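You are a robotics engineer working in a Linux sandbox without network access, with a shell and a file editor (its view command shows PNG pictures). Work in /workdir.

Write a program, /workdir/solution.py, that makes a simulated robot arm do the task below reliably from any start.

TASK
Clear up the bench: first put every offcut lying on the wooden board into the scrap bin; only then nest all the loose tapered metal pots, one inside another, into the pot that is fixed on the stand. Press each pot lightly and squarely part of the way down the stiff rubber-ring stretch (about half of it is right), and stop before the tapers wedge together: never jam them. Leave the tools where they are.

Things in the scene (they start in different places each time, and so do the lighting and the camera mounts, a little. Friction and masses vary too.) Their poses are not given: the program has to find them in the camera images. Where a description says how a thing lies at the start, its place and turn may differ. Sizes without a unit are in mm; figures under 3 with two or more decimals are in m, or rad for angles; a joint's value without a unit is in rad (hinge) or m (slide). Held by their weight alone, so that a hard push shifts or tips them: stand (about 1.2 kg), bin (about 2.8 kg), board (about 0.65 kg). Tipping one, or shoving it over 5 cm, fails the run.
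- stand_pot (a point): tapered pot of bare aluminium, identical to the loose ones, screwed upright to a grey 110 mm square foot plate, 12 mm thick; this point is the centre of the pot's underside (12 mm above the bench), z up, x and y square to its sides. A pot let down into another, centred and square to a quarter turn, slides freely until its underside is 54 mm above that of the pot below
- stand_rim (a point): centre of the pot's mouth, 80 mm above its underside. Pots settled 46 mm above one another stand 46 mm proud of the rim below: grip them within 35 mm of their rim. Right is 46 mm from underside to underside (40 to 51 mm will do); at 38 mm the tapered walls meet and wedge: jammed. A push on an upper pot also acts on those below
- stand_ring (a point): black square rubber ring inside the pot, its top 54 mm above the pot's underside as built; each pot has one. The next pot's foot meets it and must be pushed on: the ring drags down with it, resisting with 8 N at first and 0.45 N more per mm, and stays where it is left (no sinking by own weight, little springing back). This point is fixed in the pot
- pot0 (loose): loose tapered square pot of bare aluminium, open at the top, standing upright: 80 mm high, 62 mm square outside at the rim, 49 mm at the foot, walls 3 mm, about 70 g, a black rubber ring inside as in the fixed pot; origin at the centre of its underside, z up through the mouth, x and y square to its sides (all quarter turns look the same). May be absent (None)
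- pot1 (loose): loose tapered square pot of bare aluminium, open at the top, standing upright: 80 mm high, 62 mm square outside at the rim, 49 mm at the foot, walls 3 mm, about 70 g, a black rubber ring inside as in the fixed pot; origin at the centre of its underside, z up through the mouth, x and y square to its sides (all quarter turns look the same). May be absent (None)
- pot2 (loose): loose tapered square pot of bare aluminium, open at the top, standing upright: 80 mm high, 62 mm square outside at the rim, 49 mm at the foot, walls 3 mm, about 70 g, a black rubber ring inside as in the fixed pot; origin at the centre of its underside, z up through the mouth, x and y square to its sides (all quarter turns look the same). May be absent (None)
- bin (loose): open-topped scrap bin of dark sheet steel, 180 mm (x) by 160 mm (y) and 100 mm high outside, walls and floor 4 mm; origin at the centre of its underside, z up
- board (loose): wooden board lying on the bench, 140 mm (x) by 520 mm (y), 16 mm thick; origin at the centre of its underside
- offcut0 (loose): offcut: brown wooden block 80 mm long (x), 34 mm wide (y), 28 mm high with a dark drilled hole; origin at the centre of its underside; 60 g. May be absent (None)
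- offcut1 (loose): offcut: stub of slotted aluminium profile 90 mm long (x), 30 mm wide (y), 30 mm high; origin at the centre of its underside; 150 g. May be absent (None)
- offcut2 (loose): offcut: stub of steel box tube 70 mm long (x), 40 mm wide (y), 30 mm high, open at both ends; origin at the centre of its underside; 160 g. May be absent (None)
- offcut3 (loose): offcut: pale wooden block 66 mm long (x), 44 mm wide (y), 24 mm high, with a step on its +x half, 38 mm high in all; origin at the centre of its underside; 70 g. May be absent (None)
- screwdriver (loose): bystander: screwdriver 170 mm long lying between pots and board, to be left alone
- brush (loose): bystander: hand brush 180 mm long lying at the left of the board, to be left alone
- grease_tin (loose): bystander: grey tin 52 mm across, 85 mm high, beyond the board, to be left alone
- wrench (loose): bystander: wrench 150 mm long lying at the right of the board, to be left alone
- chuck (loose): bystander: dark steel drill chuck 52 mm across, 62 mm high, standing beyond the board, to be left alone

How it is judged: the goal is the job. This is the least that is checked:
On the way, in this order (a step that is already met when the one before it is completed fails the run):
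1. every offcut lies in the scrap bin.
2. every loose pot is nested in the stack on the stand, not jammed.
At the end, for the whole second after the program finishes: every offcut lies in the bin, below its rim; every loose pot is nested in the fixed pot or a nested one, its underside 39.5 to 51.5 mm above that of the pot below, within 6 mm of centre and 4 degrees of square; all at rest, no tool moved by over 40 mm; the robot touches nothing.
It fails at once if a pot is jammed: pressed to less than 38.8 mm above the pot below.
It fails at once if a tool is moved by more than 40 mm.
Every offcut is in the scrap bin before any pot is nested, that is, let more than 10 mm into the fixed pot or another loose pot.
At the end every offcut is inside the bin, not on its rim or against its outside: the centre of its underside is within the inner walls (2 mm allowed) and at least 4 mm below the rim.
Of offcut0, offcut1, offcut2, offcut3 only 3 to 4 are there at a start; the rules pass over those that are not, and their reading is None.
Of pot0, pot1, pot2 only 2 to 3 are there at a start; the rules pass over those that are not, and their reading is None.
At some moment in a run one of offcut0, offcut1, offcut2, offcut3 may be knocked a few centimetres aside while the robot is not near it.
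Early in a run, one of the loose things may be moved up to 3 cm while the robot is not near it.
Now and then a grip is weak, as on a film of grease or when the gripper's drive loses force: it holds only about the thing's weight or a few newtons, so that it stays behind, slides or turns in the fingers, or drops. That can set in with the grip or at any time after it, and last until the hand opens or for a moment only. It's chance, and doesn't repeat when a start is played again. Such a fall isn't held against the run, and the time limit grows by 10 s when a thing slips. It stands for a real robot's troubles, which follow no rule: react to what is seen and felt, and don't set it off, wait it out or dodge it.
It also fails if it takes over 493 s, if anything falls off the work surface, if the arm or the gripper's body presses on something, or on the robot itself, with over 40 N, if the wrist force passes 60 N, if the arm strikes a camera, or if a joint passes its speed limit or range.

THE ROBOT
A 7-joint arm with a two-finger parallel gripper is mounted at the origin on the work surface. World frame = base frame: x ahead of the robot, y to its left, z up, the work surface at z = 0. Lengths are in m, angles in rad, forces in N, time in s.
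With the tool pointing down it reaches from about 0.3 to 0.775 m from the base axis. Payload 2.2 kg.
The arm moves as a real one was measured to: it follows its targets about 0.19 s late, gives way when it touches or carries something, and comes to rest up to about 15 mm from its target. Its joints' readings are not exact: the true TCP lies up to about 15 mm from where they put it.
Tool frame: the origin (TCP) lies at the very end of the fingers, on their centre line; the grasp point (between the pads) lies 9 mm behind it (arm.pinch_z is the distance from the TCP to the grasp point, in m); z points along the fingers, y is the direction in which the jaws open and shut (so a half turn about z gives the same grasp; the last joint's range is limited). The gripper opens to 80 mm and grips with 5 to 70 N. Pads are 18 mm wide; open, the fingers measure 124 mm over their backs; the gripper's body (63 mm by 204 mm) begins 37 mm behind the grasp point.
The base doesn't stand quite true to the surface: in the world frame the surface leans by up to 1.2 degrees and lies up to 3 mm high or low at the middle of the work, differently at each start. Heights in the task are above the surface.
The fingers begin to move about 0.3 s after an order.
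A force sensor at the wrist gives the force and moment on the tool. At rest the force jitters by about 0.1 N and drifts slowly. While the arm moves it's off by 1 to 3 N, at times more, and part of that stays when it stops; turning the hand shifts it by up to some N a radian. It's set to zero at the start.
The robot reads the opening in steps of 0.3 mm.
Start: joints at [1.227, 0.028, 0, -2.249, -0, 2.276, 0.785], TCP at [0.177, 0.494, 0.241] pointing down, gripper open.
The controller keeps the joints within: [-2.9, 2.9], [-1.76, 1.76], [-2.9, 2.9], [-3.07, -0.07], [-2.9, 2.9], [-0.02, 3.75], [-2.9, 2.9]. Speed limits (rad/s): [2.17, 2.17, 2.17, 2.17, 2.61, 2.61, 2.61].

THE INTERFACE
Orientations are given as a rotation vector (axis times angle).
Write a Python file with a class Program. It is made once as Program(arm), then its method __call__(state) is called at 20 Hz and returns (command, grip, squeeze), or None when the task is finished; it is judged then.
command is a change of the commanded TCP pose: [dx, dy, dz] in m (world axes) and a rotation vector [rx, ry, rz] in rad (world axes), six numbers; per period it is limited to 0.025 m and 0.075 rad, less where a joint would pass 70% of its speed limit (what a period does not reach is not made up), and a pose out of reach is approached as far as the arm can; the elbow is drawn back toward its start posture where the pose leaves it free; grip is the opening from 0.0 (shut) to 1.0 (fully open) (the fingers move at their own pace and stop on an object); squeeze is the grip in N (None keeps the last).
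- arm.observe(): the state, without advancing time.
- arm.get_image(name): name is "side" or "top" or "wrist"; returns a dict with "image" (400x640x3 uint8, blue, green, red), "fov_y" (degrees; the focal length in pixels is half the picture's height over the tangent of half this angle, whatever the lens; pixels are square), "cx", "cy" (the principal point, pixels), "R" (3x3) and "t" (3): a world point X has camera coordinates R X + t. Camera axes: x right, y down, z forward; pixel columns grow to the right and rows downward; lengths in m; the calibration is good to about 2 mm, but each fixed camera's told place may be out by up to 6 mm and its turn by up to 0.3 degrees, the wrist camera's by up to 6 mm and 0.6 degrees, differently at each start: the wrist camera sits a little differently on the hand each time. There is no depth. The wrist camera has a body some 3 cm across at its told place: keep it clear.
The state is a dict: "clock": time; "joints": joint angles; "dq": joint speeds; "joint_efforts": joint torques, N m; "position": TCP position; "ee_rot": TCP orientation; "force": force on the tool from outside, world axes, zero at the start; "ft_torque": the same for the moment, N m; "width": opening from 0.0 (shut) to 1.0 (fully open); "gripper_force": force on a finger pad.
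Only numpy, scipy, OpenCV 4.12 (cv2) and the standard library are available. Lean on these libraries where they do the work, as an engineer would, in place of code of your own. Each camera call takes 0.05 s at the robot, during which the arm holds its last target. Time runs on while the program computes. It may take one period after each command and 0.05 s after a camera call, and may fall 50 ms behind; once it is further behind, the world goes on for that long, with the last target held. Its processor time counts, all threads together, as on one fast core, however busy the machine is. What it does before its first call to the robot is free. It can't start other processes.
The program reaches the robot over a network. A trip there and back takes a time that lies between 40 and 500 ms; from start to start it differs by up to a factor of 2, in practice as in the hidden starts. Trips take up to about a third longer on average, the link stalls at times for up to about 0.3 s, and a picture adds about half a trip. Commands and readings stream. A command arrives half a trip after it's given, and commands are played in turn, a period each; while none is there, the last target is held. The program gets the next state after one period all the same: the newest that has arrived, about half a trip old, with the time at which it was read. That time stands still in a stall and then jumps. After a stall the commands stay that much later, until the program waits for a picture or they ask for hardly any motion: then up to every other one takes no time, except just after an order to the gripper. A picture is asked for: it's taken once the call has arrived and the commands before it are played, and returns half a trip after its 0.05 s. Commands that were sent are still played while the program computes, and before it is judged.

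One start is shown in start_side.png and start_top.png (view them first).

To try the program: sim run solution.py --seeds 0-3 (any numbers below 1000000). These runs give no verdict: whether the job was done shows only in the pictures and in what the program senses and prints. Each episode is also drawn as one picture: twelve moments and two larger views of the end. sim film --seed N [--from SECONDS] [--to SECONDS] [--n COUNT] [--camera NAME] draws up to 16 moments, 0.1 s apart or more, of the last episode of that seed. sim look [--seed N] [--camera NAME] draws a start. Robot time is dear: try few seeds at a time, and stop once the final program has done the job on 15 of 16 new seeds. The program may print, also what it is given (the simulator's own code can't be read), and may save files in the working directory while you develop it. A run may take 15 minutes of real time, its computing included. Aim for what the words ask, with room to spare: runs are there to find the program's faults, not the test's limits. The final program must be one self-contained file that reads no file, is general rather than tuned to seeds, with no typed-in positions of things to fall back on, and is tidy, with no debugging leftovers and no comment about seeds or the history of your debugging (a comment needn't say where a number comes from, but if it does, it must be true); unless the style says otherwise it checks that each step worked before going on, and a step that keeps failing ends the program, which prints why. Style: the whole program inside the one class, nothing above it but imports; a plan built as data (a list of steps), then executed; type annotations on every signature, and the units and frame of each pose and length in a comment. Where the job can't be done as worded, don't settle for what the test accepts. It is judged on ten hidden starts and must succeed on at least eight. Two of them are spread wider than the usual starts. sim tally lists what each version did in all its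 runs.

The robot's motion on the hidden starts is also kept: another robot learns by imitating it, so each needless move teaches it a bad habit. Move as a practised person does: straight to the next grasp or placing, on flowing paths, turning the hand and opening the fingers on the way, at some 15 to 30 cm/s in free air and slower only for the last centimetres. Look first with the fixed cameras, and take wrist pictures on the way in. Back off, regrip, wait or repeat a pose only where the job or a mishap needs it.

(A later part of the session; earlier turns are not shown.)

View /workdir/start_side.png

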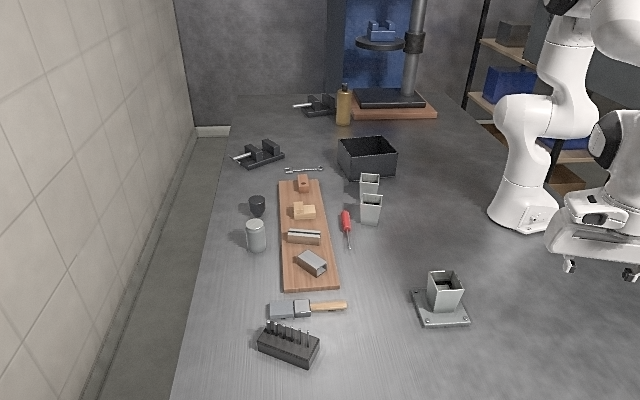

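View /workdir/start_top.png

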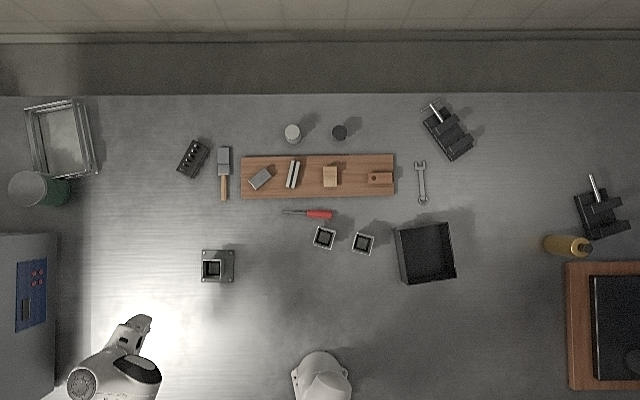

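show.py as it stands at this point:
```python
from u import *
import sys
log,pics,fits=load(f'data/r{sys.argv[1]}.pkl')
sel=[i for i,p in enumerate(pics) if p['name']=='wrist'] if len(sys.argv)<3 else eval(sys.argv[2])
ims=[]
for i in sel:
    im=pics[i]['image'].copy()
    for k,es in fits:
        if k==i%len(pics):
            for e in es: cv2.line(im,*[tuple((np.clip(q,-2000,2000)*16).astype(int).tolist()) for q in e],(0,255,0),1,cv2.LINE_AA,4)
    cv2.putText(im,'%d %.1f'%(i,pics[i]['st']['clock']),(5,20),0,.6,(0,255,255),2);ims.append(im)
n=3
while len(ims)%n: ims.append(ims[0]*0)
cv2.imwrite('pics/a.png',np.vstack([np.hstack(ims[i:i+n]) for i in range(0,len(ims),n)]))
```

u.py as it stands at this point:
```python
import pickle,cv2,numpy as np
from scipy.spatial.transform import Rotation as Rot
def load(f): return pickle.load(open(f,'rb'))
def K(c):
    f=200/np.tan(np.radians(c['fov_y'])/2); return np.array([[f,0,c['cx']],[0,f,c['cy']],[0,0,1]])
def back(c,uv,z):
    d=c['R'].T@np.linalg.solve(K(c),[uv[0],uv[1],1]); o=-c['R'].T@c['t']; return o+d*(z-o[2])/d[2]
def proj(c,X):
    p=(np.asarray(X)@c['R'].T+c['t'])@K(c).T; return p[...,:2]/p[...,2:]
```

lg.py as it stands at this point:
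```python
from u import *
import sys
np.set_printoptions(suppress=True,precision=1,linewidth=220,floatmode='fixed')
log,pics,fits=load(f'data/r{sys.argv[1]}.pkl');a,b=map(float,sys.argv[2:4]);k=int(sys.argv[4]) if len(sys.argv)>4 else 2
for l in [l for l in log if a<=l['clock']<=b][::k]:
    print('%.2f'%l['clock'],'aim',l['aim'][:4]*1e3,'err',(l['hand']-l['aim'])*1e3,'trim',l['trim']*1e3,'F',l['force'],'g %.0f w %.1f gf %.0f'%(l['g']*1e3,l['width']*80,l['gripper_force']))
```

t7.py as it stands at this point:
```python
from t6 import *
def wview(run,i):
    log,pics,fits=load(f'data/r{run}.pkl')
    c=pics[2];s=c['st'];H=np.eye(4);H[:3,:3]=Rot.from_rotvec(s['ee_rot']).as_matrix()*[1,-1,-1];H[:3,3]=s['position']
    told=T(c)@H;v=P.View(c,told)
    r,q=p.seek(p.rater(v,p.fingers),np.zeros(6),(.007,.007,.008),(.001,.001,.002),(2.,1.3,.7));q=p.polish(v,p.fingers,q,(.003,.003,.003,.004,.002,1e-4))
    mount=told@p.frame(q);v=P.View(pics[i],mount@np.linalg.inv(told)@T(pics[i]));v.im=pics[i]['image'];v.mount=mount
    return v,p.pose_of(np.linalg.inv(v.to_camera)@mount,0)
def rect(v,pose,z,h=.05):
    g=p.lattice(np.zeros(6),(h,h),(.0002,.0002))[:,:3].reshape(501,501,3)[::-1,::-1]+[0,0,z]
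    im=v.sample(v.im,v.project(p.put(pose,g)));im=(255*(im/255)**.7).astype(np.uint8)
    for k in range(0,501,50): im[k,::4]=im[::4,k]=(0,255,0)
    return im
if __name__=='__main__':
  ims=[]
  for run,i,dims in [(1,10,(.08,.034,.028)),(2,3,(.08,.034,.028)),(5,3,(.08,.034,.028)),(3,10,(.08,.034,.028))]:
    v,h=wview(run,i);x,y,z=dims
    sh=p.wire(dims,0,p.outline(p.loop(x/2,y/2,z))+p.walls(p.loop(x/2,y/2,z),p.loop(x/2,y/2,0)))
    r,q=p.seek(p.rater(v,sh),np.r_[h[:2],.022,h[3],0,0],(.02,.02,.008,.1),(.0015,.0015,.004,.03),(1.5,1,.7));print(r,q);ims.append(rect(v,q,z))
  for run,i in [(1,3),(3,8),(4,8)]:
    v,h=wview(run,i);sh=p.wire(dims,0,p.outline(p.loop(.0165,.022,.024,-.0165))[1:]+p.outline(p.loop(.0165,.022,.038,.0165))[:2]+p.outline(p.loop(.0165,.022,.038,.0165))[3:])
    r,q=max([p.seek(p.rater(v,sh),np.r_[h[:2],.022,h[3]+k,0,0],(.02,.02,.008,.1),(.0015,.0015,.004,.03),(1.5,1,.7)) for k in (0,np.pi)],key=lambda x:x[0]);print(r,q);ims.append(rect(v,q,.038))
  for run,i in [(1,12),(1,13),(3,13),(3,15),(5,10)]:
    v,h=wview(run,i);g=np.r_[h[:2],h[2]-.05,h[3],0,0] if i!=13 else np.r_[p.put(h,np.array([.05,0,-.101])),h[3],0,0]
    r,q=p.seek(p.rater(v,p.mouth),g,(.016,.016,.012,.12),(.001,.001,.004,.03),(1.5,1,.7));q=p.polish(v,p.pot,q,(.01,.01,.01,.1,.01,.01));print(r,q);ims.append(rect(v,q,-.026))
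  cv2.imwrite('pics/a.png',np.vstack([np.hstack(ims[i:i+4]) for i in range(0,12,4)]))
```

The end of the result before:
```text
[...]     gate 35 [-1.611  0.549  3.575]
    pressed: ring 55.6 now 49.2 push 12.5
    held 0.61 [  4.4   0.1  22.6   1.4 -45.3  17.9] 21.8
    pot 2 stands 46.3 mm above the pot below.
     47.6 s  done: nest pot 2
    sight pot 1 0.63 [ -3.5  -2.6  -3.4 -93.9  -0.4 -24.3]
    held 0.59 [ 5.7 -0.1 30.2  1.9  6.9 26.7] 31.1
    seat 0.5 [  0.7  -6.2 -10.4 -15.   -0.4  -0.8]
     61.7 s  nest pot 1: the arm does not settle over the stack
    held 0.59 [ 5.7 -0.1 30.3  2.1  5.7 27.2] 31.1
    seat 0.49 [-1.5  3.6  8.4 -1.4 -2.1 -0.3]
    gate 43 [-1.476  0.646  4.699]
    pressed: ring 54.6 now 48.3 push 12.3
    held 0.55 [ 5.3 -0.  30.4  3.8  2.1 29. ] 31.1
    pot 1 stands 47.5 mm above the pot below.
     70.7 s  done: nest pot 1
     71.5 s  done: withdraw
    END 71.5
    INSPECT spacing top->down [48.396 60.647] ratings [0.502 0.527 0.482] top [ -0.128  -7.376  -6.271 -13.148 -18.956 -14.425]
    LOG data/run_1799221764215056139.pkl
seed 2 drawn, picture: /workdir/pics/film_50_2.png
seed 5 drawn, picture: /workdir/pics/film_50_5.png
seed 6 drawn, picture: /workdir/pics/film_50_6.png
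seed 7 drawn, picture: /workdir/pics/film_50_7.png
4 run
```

```bash
cd /workdir && python3 show.py 6 && python3 - <<'E'
from u import *
log,pics,fits=load('data/r6.pkl')
for i,p in enumerate(pics): print(i,p['name'],round(p['st']['clock'],1),end=' | ')
E
python3 show.py 6 "[15,16,17,18,20,21,22,23,24]"
```

View /workdir/pics/a.png

```text
0 top 0.5 | 1 side 1.3 | 2 wrist 2.5 | 3 wrist 5.7 | 4 top 7.6 | 5 wrist 10.3 | 6 wrist 14.8 | 7 top 16.9 | 8 wrist 23.8 | 9 top 25.8 | 10 wrist 33.2 | 11 top 35.6 | 12 top 40.1 | 13 wrist 44.0 | 14 wrist 47.9 | 15 wrist 52.3 | 16 wrist 53.8 | 17 wrist 62.4 | 18 wrist 65.8 | 19 wrist 70.7 | 20 wrist 75.0 | 21 wrist 78.2 | 22 wrist 79.8 | 23 wrist 88.8 | 24 wrist 92.8 | 25 wrist 98.0 | 26 wrist 104.5 | 27 wrist 109.8 | 28 wrist 111.3 | 29 wrist 120.5 | 30 top 122.1 | 31 side 122.9 | 32 wrist 125.1 |
```

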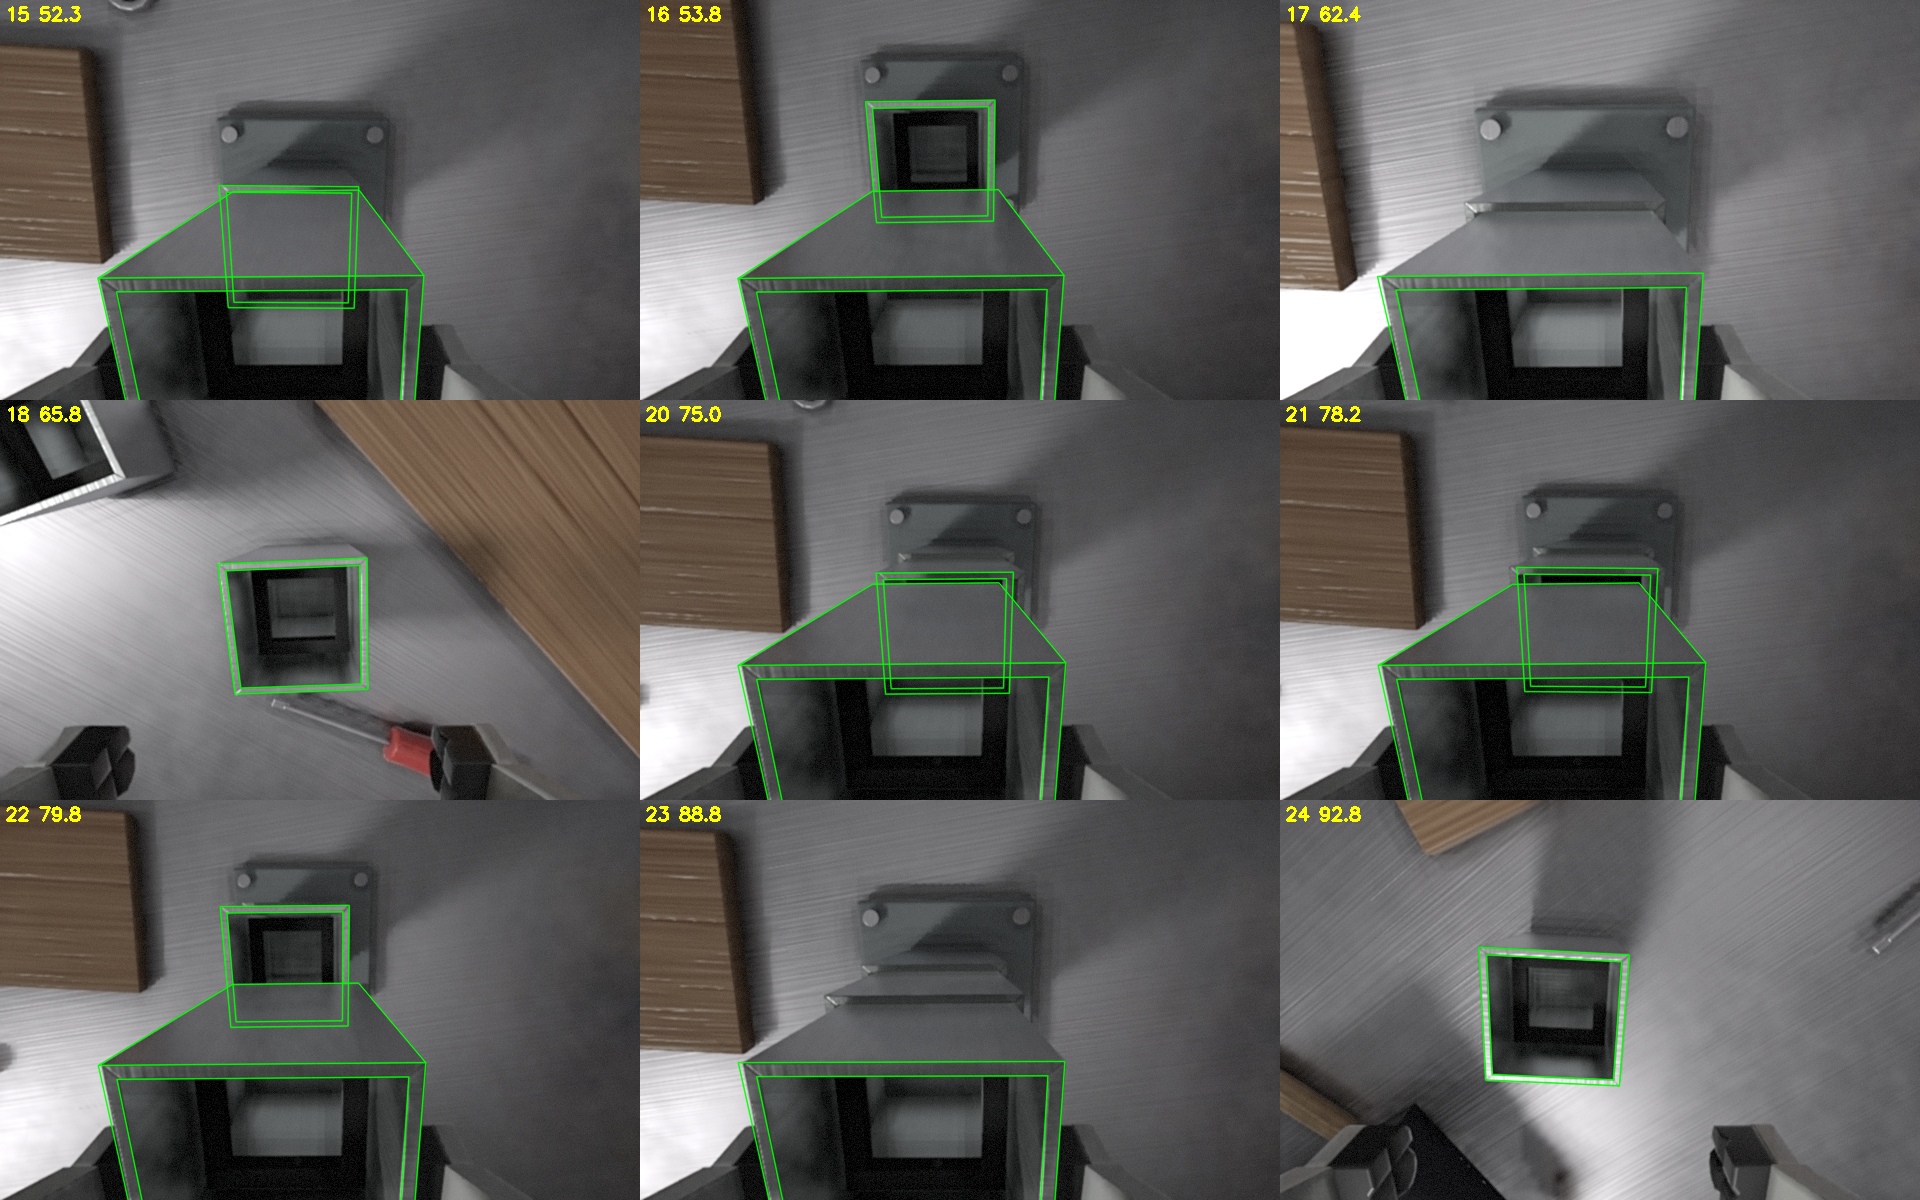

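```bash
cd /workdir && export OMP_NUM_THREADS=1 OPENBLAS_NUM_THREADS=1 && cat > t9.py <<'E'
from t7 import *
import io,contextlib
for run in (2,5,6,7,3,4):
    log,pics,fits=load(f'data/r{run}.pkl')
    print('run',run)
    for i,c in enumerate(pics[:-1]):
        if c['name']!='wrist' or i<4: continue
        prev=[l for l in log if l['clock']<c['st']['clock']-1e-6][-1]
        if prev['width']*80<55 or prev['width']*80>63: continue
        v,h=wview(run,i);p.mount=v.mount;p.state=prev;tc=v.to_camera
        with contextlib.redirect_stdout(io.StringIO()):
            held=p.sight_held(v,p.mouth if prev['g']>0.07 else p.pot,p.gripped_pose())
        m=p.pose_of(p.frame(h)@p.frame(held),0)
        if prev['g']>0.07: print('  release',i,'mouth',m*1000,'hand',h[3:]*1000,'F',prev['force'])
        else:
            sil=cv2.convexHull(v.project(p.put(held,p.pot_corners)).astype(np.int32))
            v.unhidden=cv2.erode(cv2.fillConvexPoly(v.unhidden,sil,0.),np.ones((7,7)));v.place(tc)
            if v.project(p.put(m,np.array([0.045,0,-.125])))[1]<0: pass
            g=m.copy();g[4:]=0;g[:3]=p.put(g,np.array([.045,0,-.125]))
            r,q=p.sight_mouth(v,g,(.015,.015,.012,.08))
            if r>.5: print('  look   ',i,'mouth',q*1000,round(r,2))
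E
python3 t9.py; python3 lg.py 6 47.5 51 2
```

```text
run 2
  release 13 mouth [ 437.8   472.3   151.1  1875.84   12.64    1.6 ] hand [1874.35   20.34  -21.2 ] F [-6.1  -2.88 15.16]
  look    19 mouth [ 439.1   468.6   140.36 1873.55   -3.65   -0.1 ] 0.58
  release 20 mouth [ 438.3   470.88  190.74 1871.83    1.32   -0.15] hand [1872.97   14.01    7.81] F [-4.44  0.44 14.34]
  look    24 mouth [ 439.82  467.51  183.65 1870.38   -2.81   -0.19] 0.51
  release 25 mouth [ 439.38  469.5   233.54 1861.56    8.89    2.32] hand [1866.75   12.48    2.43] F [-4.08 -0.69 13.74]
run 5
  look    12 mouth [  439.61  -379.43    90.74 -1344.35    -1.15    -0.98] 0.64
  release 13 mouth [  440.13  -379.04   138.06 -1333.09    -4.1     13.26] hand [-1342.54    -3.03    10.75] F [-1.93  1.97 12.97]
  look    19 mouth [  433.5   -368.72   135.64 -1354.57    -2.41    -0.98] 0.63
  release 20 mouth [  434.67  -369.38   183.13 -1348.04   -27.77    -1.67] hand [-1352.31   -49.89    -2.89] F [-0.85  1.68 12.08]
  look    24 mouth [  431.97  -370.89   182.92 -1357.94    -6.21    -2.02] 0.66
  release 25 mouth [  432.9   -370.69   229.78 -1357.14    -6.06    -2.54] hand [-1356.19    -3.16    18.66] F [-0.24  0.51 11.05]
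run 6
  release 17 mouth [ 472.53 -422.97  147.4  -138.53   -5.91   -1.93] hand [-155.04    7.53   -6.53] F [-2.32  3.88 13.85]
  release 23 mouth [ 472.13 -424.62  194.48 -143.9   -19.84   -7.06] hand [-155.35   -0.3   -11.47] F [-0.07  0.91 11.56]
  look    28 mouth [ 469.56 -425.33  185.67 -152.17    0.74   -0.28] 0.62
  release 29 mouth [ 472.59 -425.57  235.39 -145.04  -12.51   -6.02] hand [-145.75  -12.01   -6.61] F [ 0.17  1.22 12.71]
run 7
  release 15 mouth [ 499.51  472.41  153.25 1248.06  -10.14   -4.71] hand [1247.35   19.1    30.5 ] F [-4.8  -2.43 12.28]
  release 19 mouth [ 499.24  470.59  199.35 1233.53    1.62  -12.89] hand [1229.02   24.96  -22.98] F [-2.09 -1.54 12.2 ]
run 3
  look    13 mouth [ 333.06  291.09   88.19 1679.34   -4.73   -1.5 ] 0.52
  release 14 mouth [ 332.07  293.86  135.41 1683.11   -0.87  -14.03] hand [1685.97    6.07   12.64] F [-6.64 -0.86 15.18]
  look    16 mouth [ 332.97  289.56  134.14 1677.54   -4.27  -22.25] 0.67
  release 17 mouth [ 331.44  292.4   180.96 1674.59    4.45   -3.59] hand [1678.77   16.4   -12.14] F [-5.23  0.8  13.79]
run 4
  look    11 mouth [ 424.87 -477.18  103.91 -497.39   -5.84    2.03] 0.75
  release 12 mouth [ 428.98 -476.71  153.14 -482.22  -45.48  -16.88] hand [-492.55  -33.63  -24.41] F [-0.54  4.32 14.25]
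  release 15 mouth [ 426.14 -477.62  195.57 -492.61  -13.66   18.27] hand [-495.51   -6.79   12.78] F [-0.78  2.22 10.93]
48.11 aim [ 460.2 -419.1  182.4 -138.4] err [ -4.1   1.5  -0.7   6.9 -26.4   2.6] trim [ 1.8 -0.7  0.5 -0.0  8.9 -4.5] F [ 0.5 -0.6 -0.8] g 0 w 59.8 gf 50
48.21 aim [ 467.1 -422.2  178.0 -152.4] err [-10.8   4.3   4.1  20.8 -32.8   4.9] trim [ 1.7 -0.7  0.9 -0.0 14.3 -4.2] F [ 0.3 -0.6 -0.6] g 0 w 59.8 gf 50
48.31 aim [ 468.7 -422.9  176.1 -155.4] err [-12.3   4.9   6.1  23.7 -34.3   5.4] trim [ 1.7 -0.6  1.0 -0.0 17.0 -3.9] F [ 0.2 -0.8 -0.6] g 0 w 59.8 gf 50
48.41 aim [ 468.7 -422.9  174.3 -155.4] err [-12.3   4.9   7.9  23.7 -34.3   5.4] trim [ 1.6 -0.6  1.1 -0.0 18.4 -3.7] F [ 0.3 -0.6 -0.8] g 0 w 59.8 gf 50
48.51 aim [ 468.6 -422.9  172.5 -155.4] err [-12.3   4.9   9.7  23.7 -34.3   5.4] trim [ 1.6 -0.6  1.2 -0.0 19.4 -3.5] F [ 0.5 -0.7 -0.4] g 0 w 59.8 gf 50
48.61 aim [ 468.6 -422.9  170.7 -155.4] err [-12.3   4.9  11.5  23.7 -34.3   5.4] trim [ 1.6 -0.5  1.2 -0.0 20.1 -3.3] F [ 0.3 -0.5 -0.8] g 0 w 59.8 gf 50
48.70 aim [ 468.6 -422.9  168.9 -155.4] err [-12.1   5.0  13.4  23.1 -33.3   4.7] trim [ 1.6 -0.5  1.2 -0.0 20.3 -3.1] F [ 0.0 -0.5 -0.6] g 0 w 59.8 gf 50
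48.81 aim [ 468.6 -422.9  167.1 -155.4] err [-10.0   5.1  15.5  18.9 -25.3   2.0] trim [ 1.5 -0.5  1.1 -0.0 19.4 -3.0] F [-0.2 -0.7 -0.9] g 0 w 59.8 gf 50
48.91 aim [ 468.6 -422.9  165.3 -155.4] err [ -6.2   3.7  16.5  14.2 -17.1  -1.0] trim [ 1.4 -0.5  1.1 -0.0 18.4 -2.8] F [ 0.5 -0.9 -0.9] g 0 w 59.8 gf 50
49.01 aim [ 468.6 -422.9  163.5 -155.4] err [ -3.2   1.8  15.9  12.4 -12.8  -2.0] trim [ 1.3 -0.4  1.0 -0.0 17.4 -2.7] F [ 0.6 -0.7 -0.9] g 0 w 59.8 gf 50
49.11 aim [ 468.6 -422.9  161.7 -155.4] err [-1.9  0.7 14.5 12.0 -9.8 -1.3] trim [ 1.3 -0.4  1.0 -0.0 16.6 -2.5] F [ 0.1 -0.8 -0.8] g 0 w 59.8 gf 50
49.21 aim [ 468.6 -422.8  160.0 -155.4] err [-1.6  0.4 13.3 11.7 -6.0 -0.0] trim [ 1.5 -0.5  0.9 -1.5 16.7 -2.4] F [ 0.5 -0.8 -0.7] g 0 w 59.8 gf 50
49.31 aim [ 468.6 -422.8  160.0 -155.4] err [-1.5  0.6 11.2 11.4 -2.5  0.6] trim [ 1.9 -0.6  0.9 -3.8 16.9 -2.3] F [ 0.7 -0.9 -0.7] g 0 w 59.8 gf 50
49.41 aim [ 468.6 -422.8  158.2 -155.4] err [-1.5  0.9 11.4 11.2  0.7  0.7] trim [ 2.2 -0.7  0.9 -5.2 16.5 -2.2] F [ 0.3 -0.9 -0.9] g 0 w 59.8 gf 50
49.51 aim [ 468.6 -422.8  156.4 -155.4] err [-1.6  1.4 11.9 11.1  3.8  0.9] trim [ 2.4 -0.9  0.9 -6.1 15.7 -2.1] F [ 0.3 -0.8 -0.7] g 0 w 59.8 gf 50
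49.61 aim [ 468.6 -422.8  154.6 -155.4] err [-1.6  1.8 12.3 11.0  6.7  1.2] trim [ 2.5 -1.2  0.9 -6.7 14.9 -1.9] F [ 0.1 -1.1 -0.7] g 0 w 59.8 gf 50
49.71 aim [ 468.6 -422.8  152.8 -155.4] err [-1.8  2.3 12.6 10.9  9.8  1.7] trim [ 2.6 -1.6  0.9 -7.1 14.1 -1.8] F [ 0.3 -1.2 -0.7] g 0 w 59.8 gf 50
49.81 aim [ 468.6 -422.8  151.0 -155.4] err [-1.9  2.8 12.7 10.8 12.9  2.4] trim [ 2.7 -2.0  0.9 -7.4 12.8 -1.8] F [ 0.2 -0.6 -0.6] g 0 w 59.8 gf 50
49.91 aim [ 468.6 -422.8  149.2 -155.4] err [-2.0  3.2 13.0 10.7 15.8  3.0] trim [ 2.8 -2.4  0.9 -7.5 10.6 -2.0] F [ 0.3 -0.7 -1.1] g 0 w 59.8 gf 50
50.01 aim [ 468.6 -422.8  147.4 -155.4] err [-1.9  3.5 13.7 10.7 18.0  2.9] trim [ 2.8 -2.7  0.9 -7.6  8.1 -2.1] F [ 0.2 -0.8 -1.0] g 0 w 59.8 gf 50
50.11 aim [ 468.6 -422.8  145.6 -155.4] err [-1.8  3.6 14.6 10.1 20.1  2.8] trim [ 2.8 -3.1  0.9 -7.5  5.6 -2.0] F [ 0.4 -0.6 -0.9] g 0 w 59.8 gf 50
50.21 aim [ 468.6 -422.8  143.8 -155.4] err [-1.7  3.8 15.1  9.0 22.3  3.1] trim [ 2.9 -3.3  0.9 -7.8  3.2 -2.0] F [ 0.2 -0.7 -0.9] g 0 w 59.8 gf 50
50.31 aim [ 468.6 -422.8  142.0 -155.4] err [-1.7  4.0 15.4  7.8 24.7  3.8] trim [ 3.1 -3.6  0.9 -8.3  0.8 -2.2] F [ 0.6 -0.8 -0.8] g 0 w 59.8 gf 50
50.41 aim [ 468.6 -422.8  140.2 -155.4] err [-1.4  3.9 15.7  6.7 25.9  3.2] trim [ 3.2 -3.9  0.9 -8.6 -1.5 -2.2] F [ 0.6 -0.2  3.1] g 0 w 59.8 gf 50
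50.51 aim [ 468.6 -422.8  138.4 -155.4] err [-0.8  3.7 17.5  5.7 26.2  1.7] trim [ 3.1 -4.0  0.9 -8.8 -3.4 -2.1] F [ 0.5 -0.0  1.6] g 0 w 59.8 gf 50
50.61 aim [ 468.6 -422.8  142.6 -155.4] err [-0.6  3.5 13.3  5.0 25.8  0.7] trim [ 3.1 -4.1  0.9 -8.8 -3.8 -2.1] F [ 0.2 -0.1  2.7] g 0 w 59.8 gf 50
50.70 aim [ 468.6 -422.8  152.7 -155.4] err [-0.4  3.2  3.2  4.6 24.2 -0.2] trim [ 3.2 -4.0  0.9 -8.7 -2.9 -2.1] F [ 0.1 -0.2  3.7] g 0 w 59.8 gf 50
50.81 aim [ 468.6 -422.9  162.8 -155.4] err [ 0.0  2.9 -7.0  4.4 21.8 -1.1] trim [ 3.2 -3.9  0.9 -8.7 -2.0 -2.2] F [-0.1  0.5  4.2] g 0 w 59.8 gf 50
50.91 aim [ 468.7 -422.9  169.2 -154.8] err [  0.3   2.5 -13.4   3.6  19.8  -2.2] trim [ 3.1 -4.1 -0.9 -8.7 -2.9 -2.1] F [-0.4  0.5  5.2] g 0 w 59.8 gf 50
```

```bash
cd /workdir && cat ident.py ident2.py; python3 - <<'E'
from u import *
np.set_printoptions(suppress=True,precision=1,linewidth=220,floatmode='fixed')
log,pics,fits=load('data/r6.pkl')
L=[l for l in log if 45.5<=l['clock']<=51]
for l in L[::3]: print('%.2f'%l['clock'],(np.array(l['joints'])-np.array(L[-1]['joints']))*1e3, np.array(l['joint_efforts']))
print(L[-1]['joints'])
E
```

```text
from u import *
import sys
from solution import Program as P
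np.set_printoptions(suppress=True,precision=3,linewidth=220)
DH=[(0,.333,0),(0,0,-1),(0,.316,1),(.0825,0,1),(-.0825,.384,-1),(0,0,1),(.088,0,1)]
def fk(q):
    T=np.eye(4);Z=[];O=[]
    for (a,d,s),t in zip(DH,q):
        ca,sa=(1,0) if s==0 else (0,s);c,n=np.cos(t),np.sin(t)
        T=T@np.array([[c,-n,0,a],[n*ca,c*ca,-sa,-sa*d],[n*sa,c*sa,ca,ca*d],[0,0,0,1]]);Z.append(T[:3,2]);O.append(T[:3,3])
    p=T[:3,3]+T[:3,2]*.2192; R=T[:3,:3]@Rot.from_euler('z',-np.pi/4).as_matrix()
    Z=np.array(Z);return p,R,np.vstack([np.cross(Z,p-np.array(O)).T,Z.T])
def prep(f):
    log,pics,fits=load(f)
    t=np.array([l['clock'] for l in log]);q=np.array([l['joints'] for l in log]);
    ts=t.copy()
    # the command logged with state i was given after any picture taken in that call
    pt=np.array([p['st']['clock'] for p in pics])
    for i in range(len(t)):
        nxt=t[i+1] if i+1<len(t) else t[i]+.05
        m=pt[(pt>t[i])&(pt<=nxt+1e-9)]
        ts[i]=max(ts[i-1]+.05 if i else 0,m.max() if len(m) and nxt-t[i]>.3 else t[i])
    qc=[];c=q[0].copy()
    for l in log:
        H=P.frame(l['aim']+l['trim']);Rd=H[:3,:3]*[1,-1,-1]
        for _ in range(3):
            p,R,J=fk(c);Jp=np.linalg.pinv(J);c=c+Jp@np.r_[H[:3,3]-p,Rot.from_matrix(Rd@R.T).as_rotvec()]
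        c=c+(np.eye(7)-Jp@J)@(q[0]-c)*.05
        qc.append(c)
    return log,t,ts,q,np.array(qc)
if __name__=='__main__':
    log,t,ts,q,qc=prep(f'data/r{sys.argv[1]}.pkl')
    print(fk(q[0])[0]-log[0]['position'])
    a,b=map(float,sys.argv[2:4]);dl=float(sys.argv[4])
    W,H=1800,260;im=np.full((H*7,W,3),255,np.uint8);m=(t>a)&(t<b);X=((t[m]-a)/(b-a)*W)
    dq=np.array([l['dq'] for l in log])
    for j in range(7):
        c=qc[np.maximum(np.searchsorted(ts,t[m]-dl)-1,0),j]
        for y,col in((0*X,(0,0,0)),(0*X+.01*4000,(200,200,200)),(0*X-.01*4000,(200,200,200)),(np.clip((c-q[m,j])*4000,-125,125),(0,0,255)),(np.clip(dq[m,j]*400,-125,125),(255,0,0))):
            cv2.polylines(im,[np.c_[X,H*j+H/2-y].astype(np.int32)],False,col,1)
    cv2.imwrite('pics/a.png',im)
from ident import *
from scipy.optimize import least_squares
def data(f,dl):
    log,t,ts,q,qc=prep(f)
    S=np.array([l['aim']+l['trim'] for l in log]);dq=np.array([l['dq'] for l in log]);F=np.array([l['force'] for l in log])
    s=np.zeros_like(q)
    for i in range(1,len(q)): s[i]=np.clip(s[i-1]+(q[i]-q[i-1])/.0008,-1,1)
    R=[]
    for i in range(len(t)):
        if np.linalg.norm(F[i])>3.5 or abs(F[i,2])>1.5: continue
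        tt=t[i]-dl;k=np.searchsorted(ts,tt)-1
        if k<5 or k>len(t)-6: continue
        w=np.clip((tt-ts[k])/.05,0,1);c=S[k-1]*(1-w)+S[k]*w
        sp=np.abs(S[k+2]-S[k-4])[:3].max()/.3
        if sp>.07 or np.abs(dq[i]).max()>.25: continue
        p,Rm,J=fk(q[i]);H=P.frame(c)
        R.append((np.r_[H[:3,3]-p,Rot.from_matrix((H[:3,:3]*[1,-1,-1])@Rm.T).as_rotvec()],J,s[i],dq[i],q[i]))
    return [np.array(x) for x in zip(*R)]
e,J,s,dq,q=data('data/r1.pkl',.6)
w=np.array([1e3]*3+[200]*3);print(len(e),(e*w).std(0))
def m1(x): return np.einsum('nij,nj->ni',J,x[:7]*s+x[7:14]*dq+x[14:21])
r=least_squares(lambda x:((m1(x)-e)*w).ravel(),np.zeros(21),loss='soft_l1');print(r.x.reshape(3,7),((m1(r.x)-e)*w).std(0))
Kq=np.array([40,30,50,25,35,25,10.])
def m2(x):
    Kx=np.diag([np.exp(x[21])]*3+[np.exp(x[22])]*3);K=np.diag(Kq)+J.transpose(0,2,1)@Kx@J
    return np.einsum('nij,nj->ni',J,np.linalg.solve(K,(x[:7]*s+x[14:21])[...,None])[...,0]+x[7:14]*dq)
r=least_squares(lambda x:((m2(x)-e)*w).ravel(),np.r_[np.zeros(21),6.6,2.7],loss='soft_l1');print(r.x[:21].reshape(3,7),np.exp(r.x[21:]),((m2(r.x)-e)*w).std(0))
45.53 [ 499.3 -278.3 -152.5 -740.8   22.8  470.7  217.9] [ -0.8 -25.4  -0.1  14.6   1.2   2.9  -0.4]
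45.69 [ 478.8 -255.4 -130.9 -739.7   32.4  491.3  208.6] [ -0.7 -26.5  -0.2  14.6   1.1   2.9  -0.3]
45.84 [ 464.8 -241.6 -117.0 -736.4   32.8  499.0  207.8] [ -0.8 -26.9  -0.1  14.3   0.9   2.9  -0.3]
45.99 [ 454.2 -238.5 -106.9 -733.7   32.8  499.5  207.8] [ -0.8 -26.5  -0.1  14.1   0.7   2.9  -0.3]
46.14 [ 444.5 -238.5  -97.8 -732.6   32.8  499.6  207.8] [ -0.8 -26.5  -0.0  14.0   0.4   2.8  -0.2]
46.29 [ 436.1 -238.5  -90.7 -731.5   32.8  499.6  207.8] [ -0.7 -28.5  -0.1  14.8  -0.3   2.5  -0.2]
46.44 [ 432.4 -246.3  -90.0 -726.8   23.5  496.1  207.8] [ -1.3 -32.0  -1.4  16.3  -0.6   1.5   0.3]
46.59 [ 418.3 -289.9  -94.2 -704.7   -3.1  432.7  208.5] [ -2.9 -29.9  -3.0  17.6  -0.3   1.6  -0.0]
46.74 [ 383.3 -337.5 -109.4 -649.7  -22.0  339.1  197.2] [ -2.1 -26.7  -2.0  17.3  -0.4   1.4  -0.4]
46.89 [ 335.4 -350.2 -126.3 -573.6  -24.0  259.2  152.7] [ -0.9 -26.7  -1.0  18.3  -0.2   1.4  -0.4]
47.04 [ 286.6 -336.8 -137.8 -488.7  -24.0  192.1  105.8] [ -0.7 -27.1  -0.9  19.5   0.4   1.5  -0.3]
48.11 [ 115.2  -79.9 -121.8  -65.7   -7.7    8.0  -14.7] [ -0.9 -38.4  -1.3  21.3   1.4   1.6  -0.3]
48.26 [ 115.0  -79.9 -121.8  -64.6   -7.7    8.0  -14.7] [ -0.9 -38.4  -1.3  21.3   1.4   1.6  -0.3]
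48.41 [ 114.9  -79.9 -121.8  -64.5   -7.7    8.0  -14.7] [ -0.9 -38.4  -1.3  21.4   1.4   1.6  -0.3]
48.56 [ 114.9  -79.9 -121.8  -64.5   -7.7    8.0  -14.7] [ -0.9 -38.4  -1.3  21.4   1.4   1.6  -0.3]
48.70 [ 113.9  -79.8 -120.6  -63.8   -6.8    7.3  -14.7] [ -1.1 -37.9  -1.1  21.8   1.5   1.4  -0.2]
48.86 [ 102.2  -70.0 -108.0  -45.7    5.2   -6.0  -14.7] [ -1.0 -37.5  -1.1  21.4   1.4   1.4   0.0]
49.01 [ 87.8 -49.7 -93.5 -20.4  12.1 -14.2 -14.7] [ -0.9 -39.1  -1.1  21.0   1.4   1.4   0.0]
49.15 [ 76.3 -36.1 -82.1 -10.2  12.4 -14.3 -14.7] [ -0.9 -39.9  -0.9  21.5   1.3   1.6   0.1]
49.31 [ 65.3 -28.5 -70.8  -6.8  12.4 -14.3 -14.7] [ -0.9 -39.9  -0.8  21.5   1.1   1.7   0.1]
49.46 [ 56.3 -25.1 -61.3  -6.3  12.3 -14.3 -14.7] [ -0.9 -39.8  -0.7  21.3   0.9   1.9   0.1]
49.61 [ 48.5 -22.3 -52.8  -6.3  12.4 -14.3 -14.7] [ -0.9 -39.7  -0.6  21.2   0.7   2.1   0.2]
49.76 [ 41.3 -18.9 -45.0  -6.3  12.4 -14.3 -14.7] [ -0.9 -39.8  -0.5  21.1   0.5   2.4   0.2]
49.91 [ 34.5 -15.4 -37.7  -6.2  12.4 -14.3 -14.7] [ -0.9 -40.2  -0.5  21.5   0.3   2.5   0.3]
50.06 [ 28.2 -12.6 -30.9  -5.1  12.3 -14.3 -14.6] [ -0.9 -39.9  -0.4  21.2   0.2   2.6   0.3]
50.21 [ 22.4  -9.2 -24.8  -3.8  12.4 -14.3 -13.3] [ -0.9 -39.9  -0.3  21.2   0.0   2.8   0.3]
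50.36 [ 16.9  -4.7 -19.0  -2.4  12.4 -13.7 -11.7] [ -1.0 -40.0  -0.3  21.1  -0.2   2.9   0.3]
50.51 [ 11.8  -2.1 -13.5  -0.1  12.1 -12.0 -10.0] [ -1.0 -39.1  -0.2  20.5  -0.4   2.9   0.3]
50.66 [ 7.2 -1.7 -8.5  0.0  9.7 -9.6 -7.5] [ -1.1 -38.2  -0.2  19.9  -0.4   2.9   0.4]
50.81 [ 3.3 -1.3 -3.9  0.0  5.3 -5.7 -4.0] [ -1.2 -37.4  -0.2  19.4  -0.4   3.0   0.4]
50.96 [0.0 0.0 0.0 0.0 0.0 0.0 0.0] [ -1.0 -37.4  -0.0  19.1  -0.3   2.8   0.4]
[-0.7  0.4 -0.1 -1.9  0.1  2.3  0.1]
```

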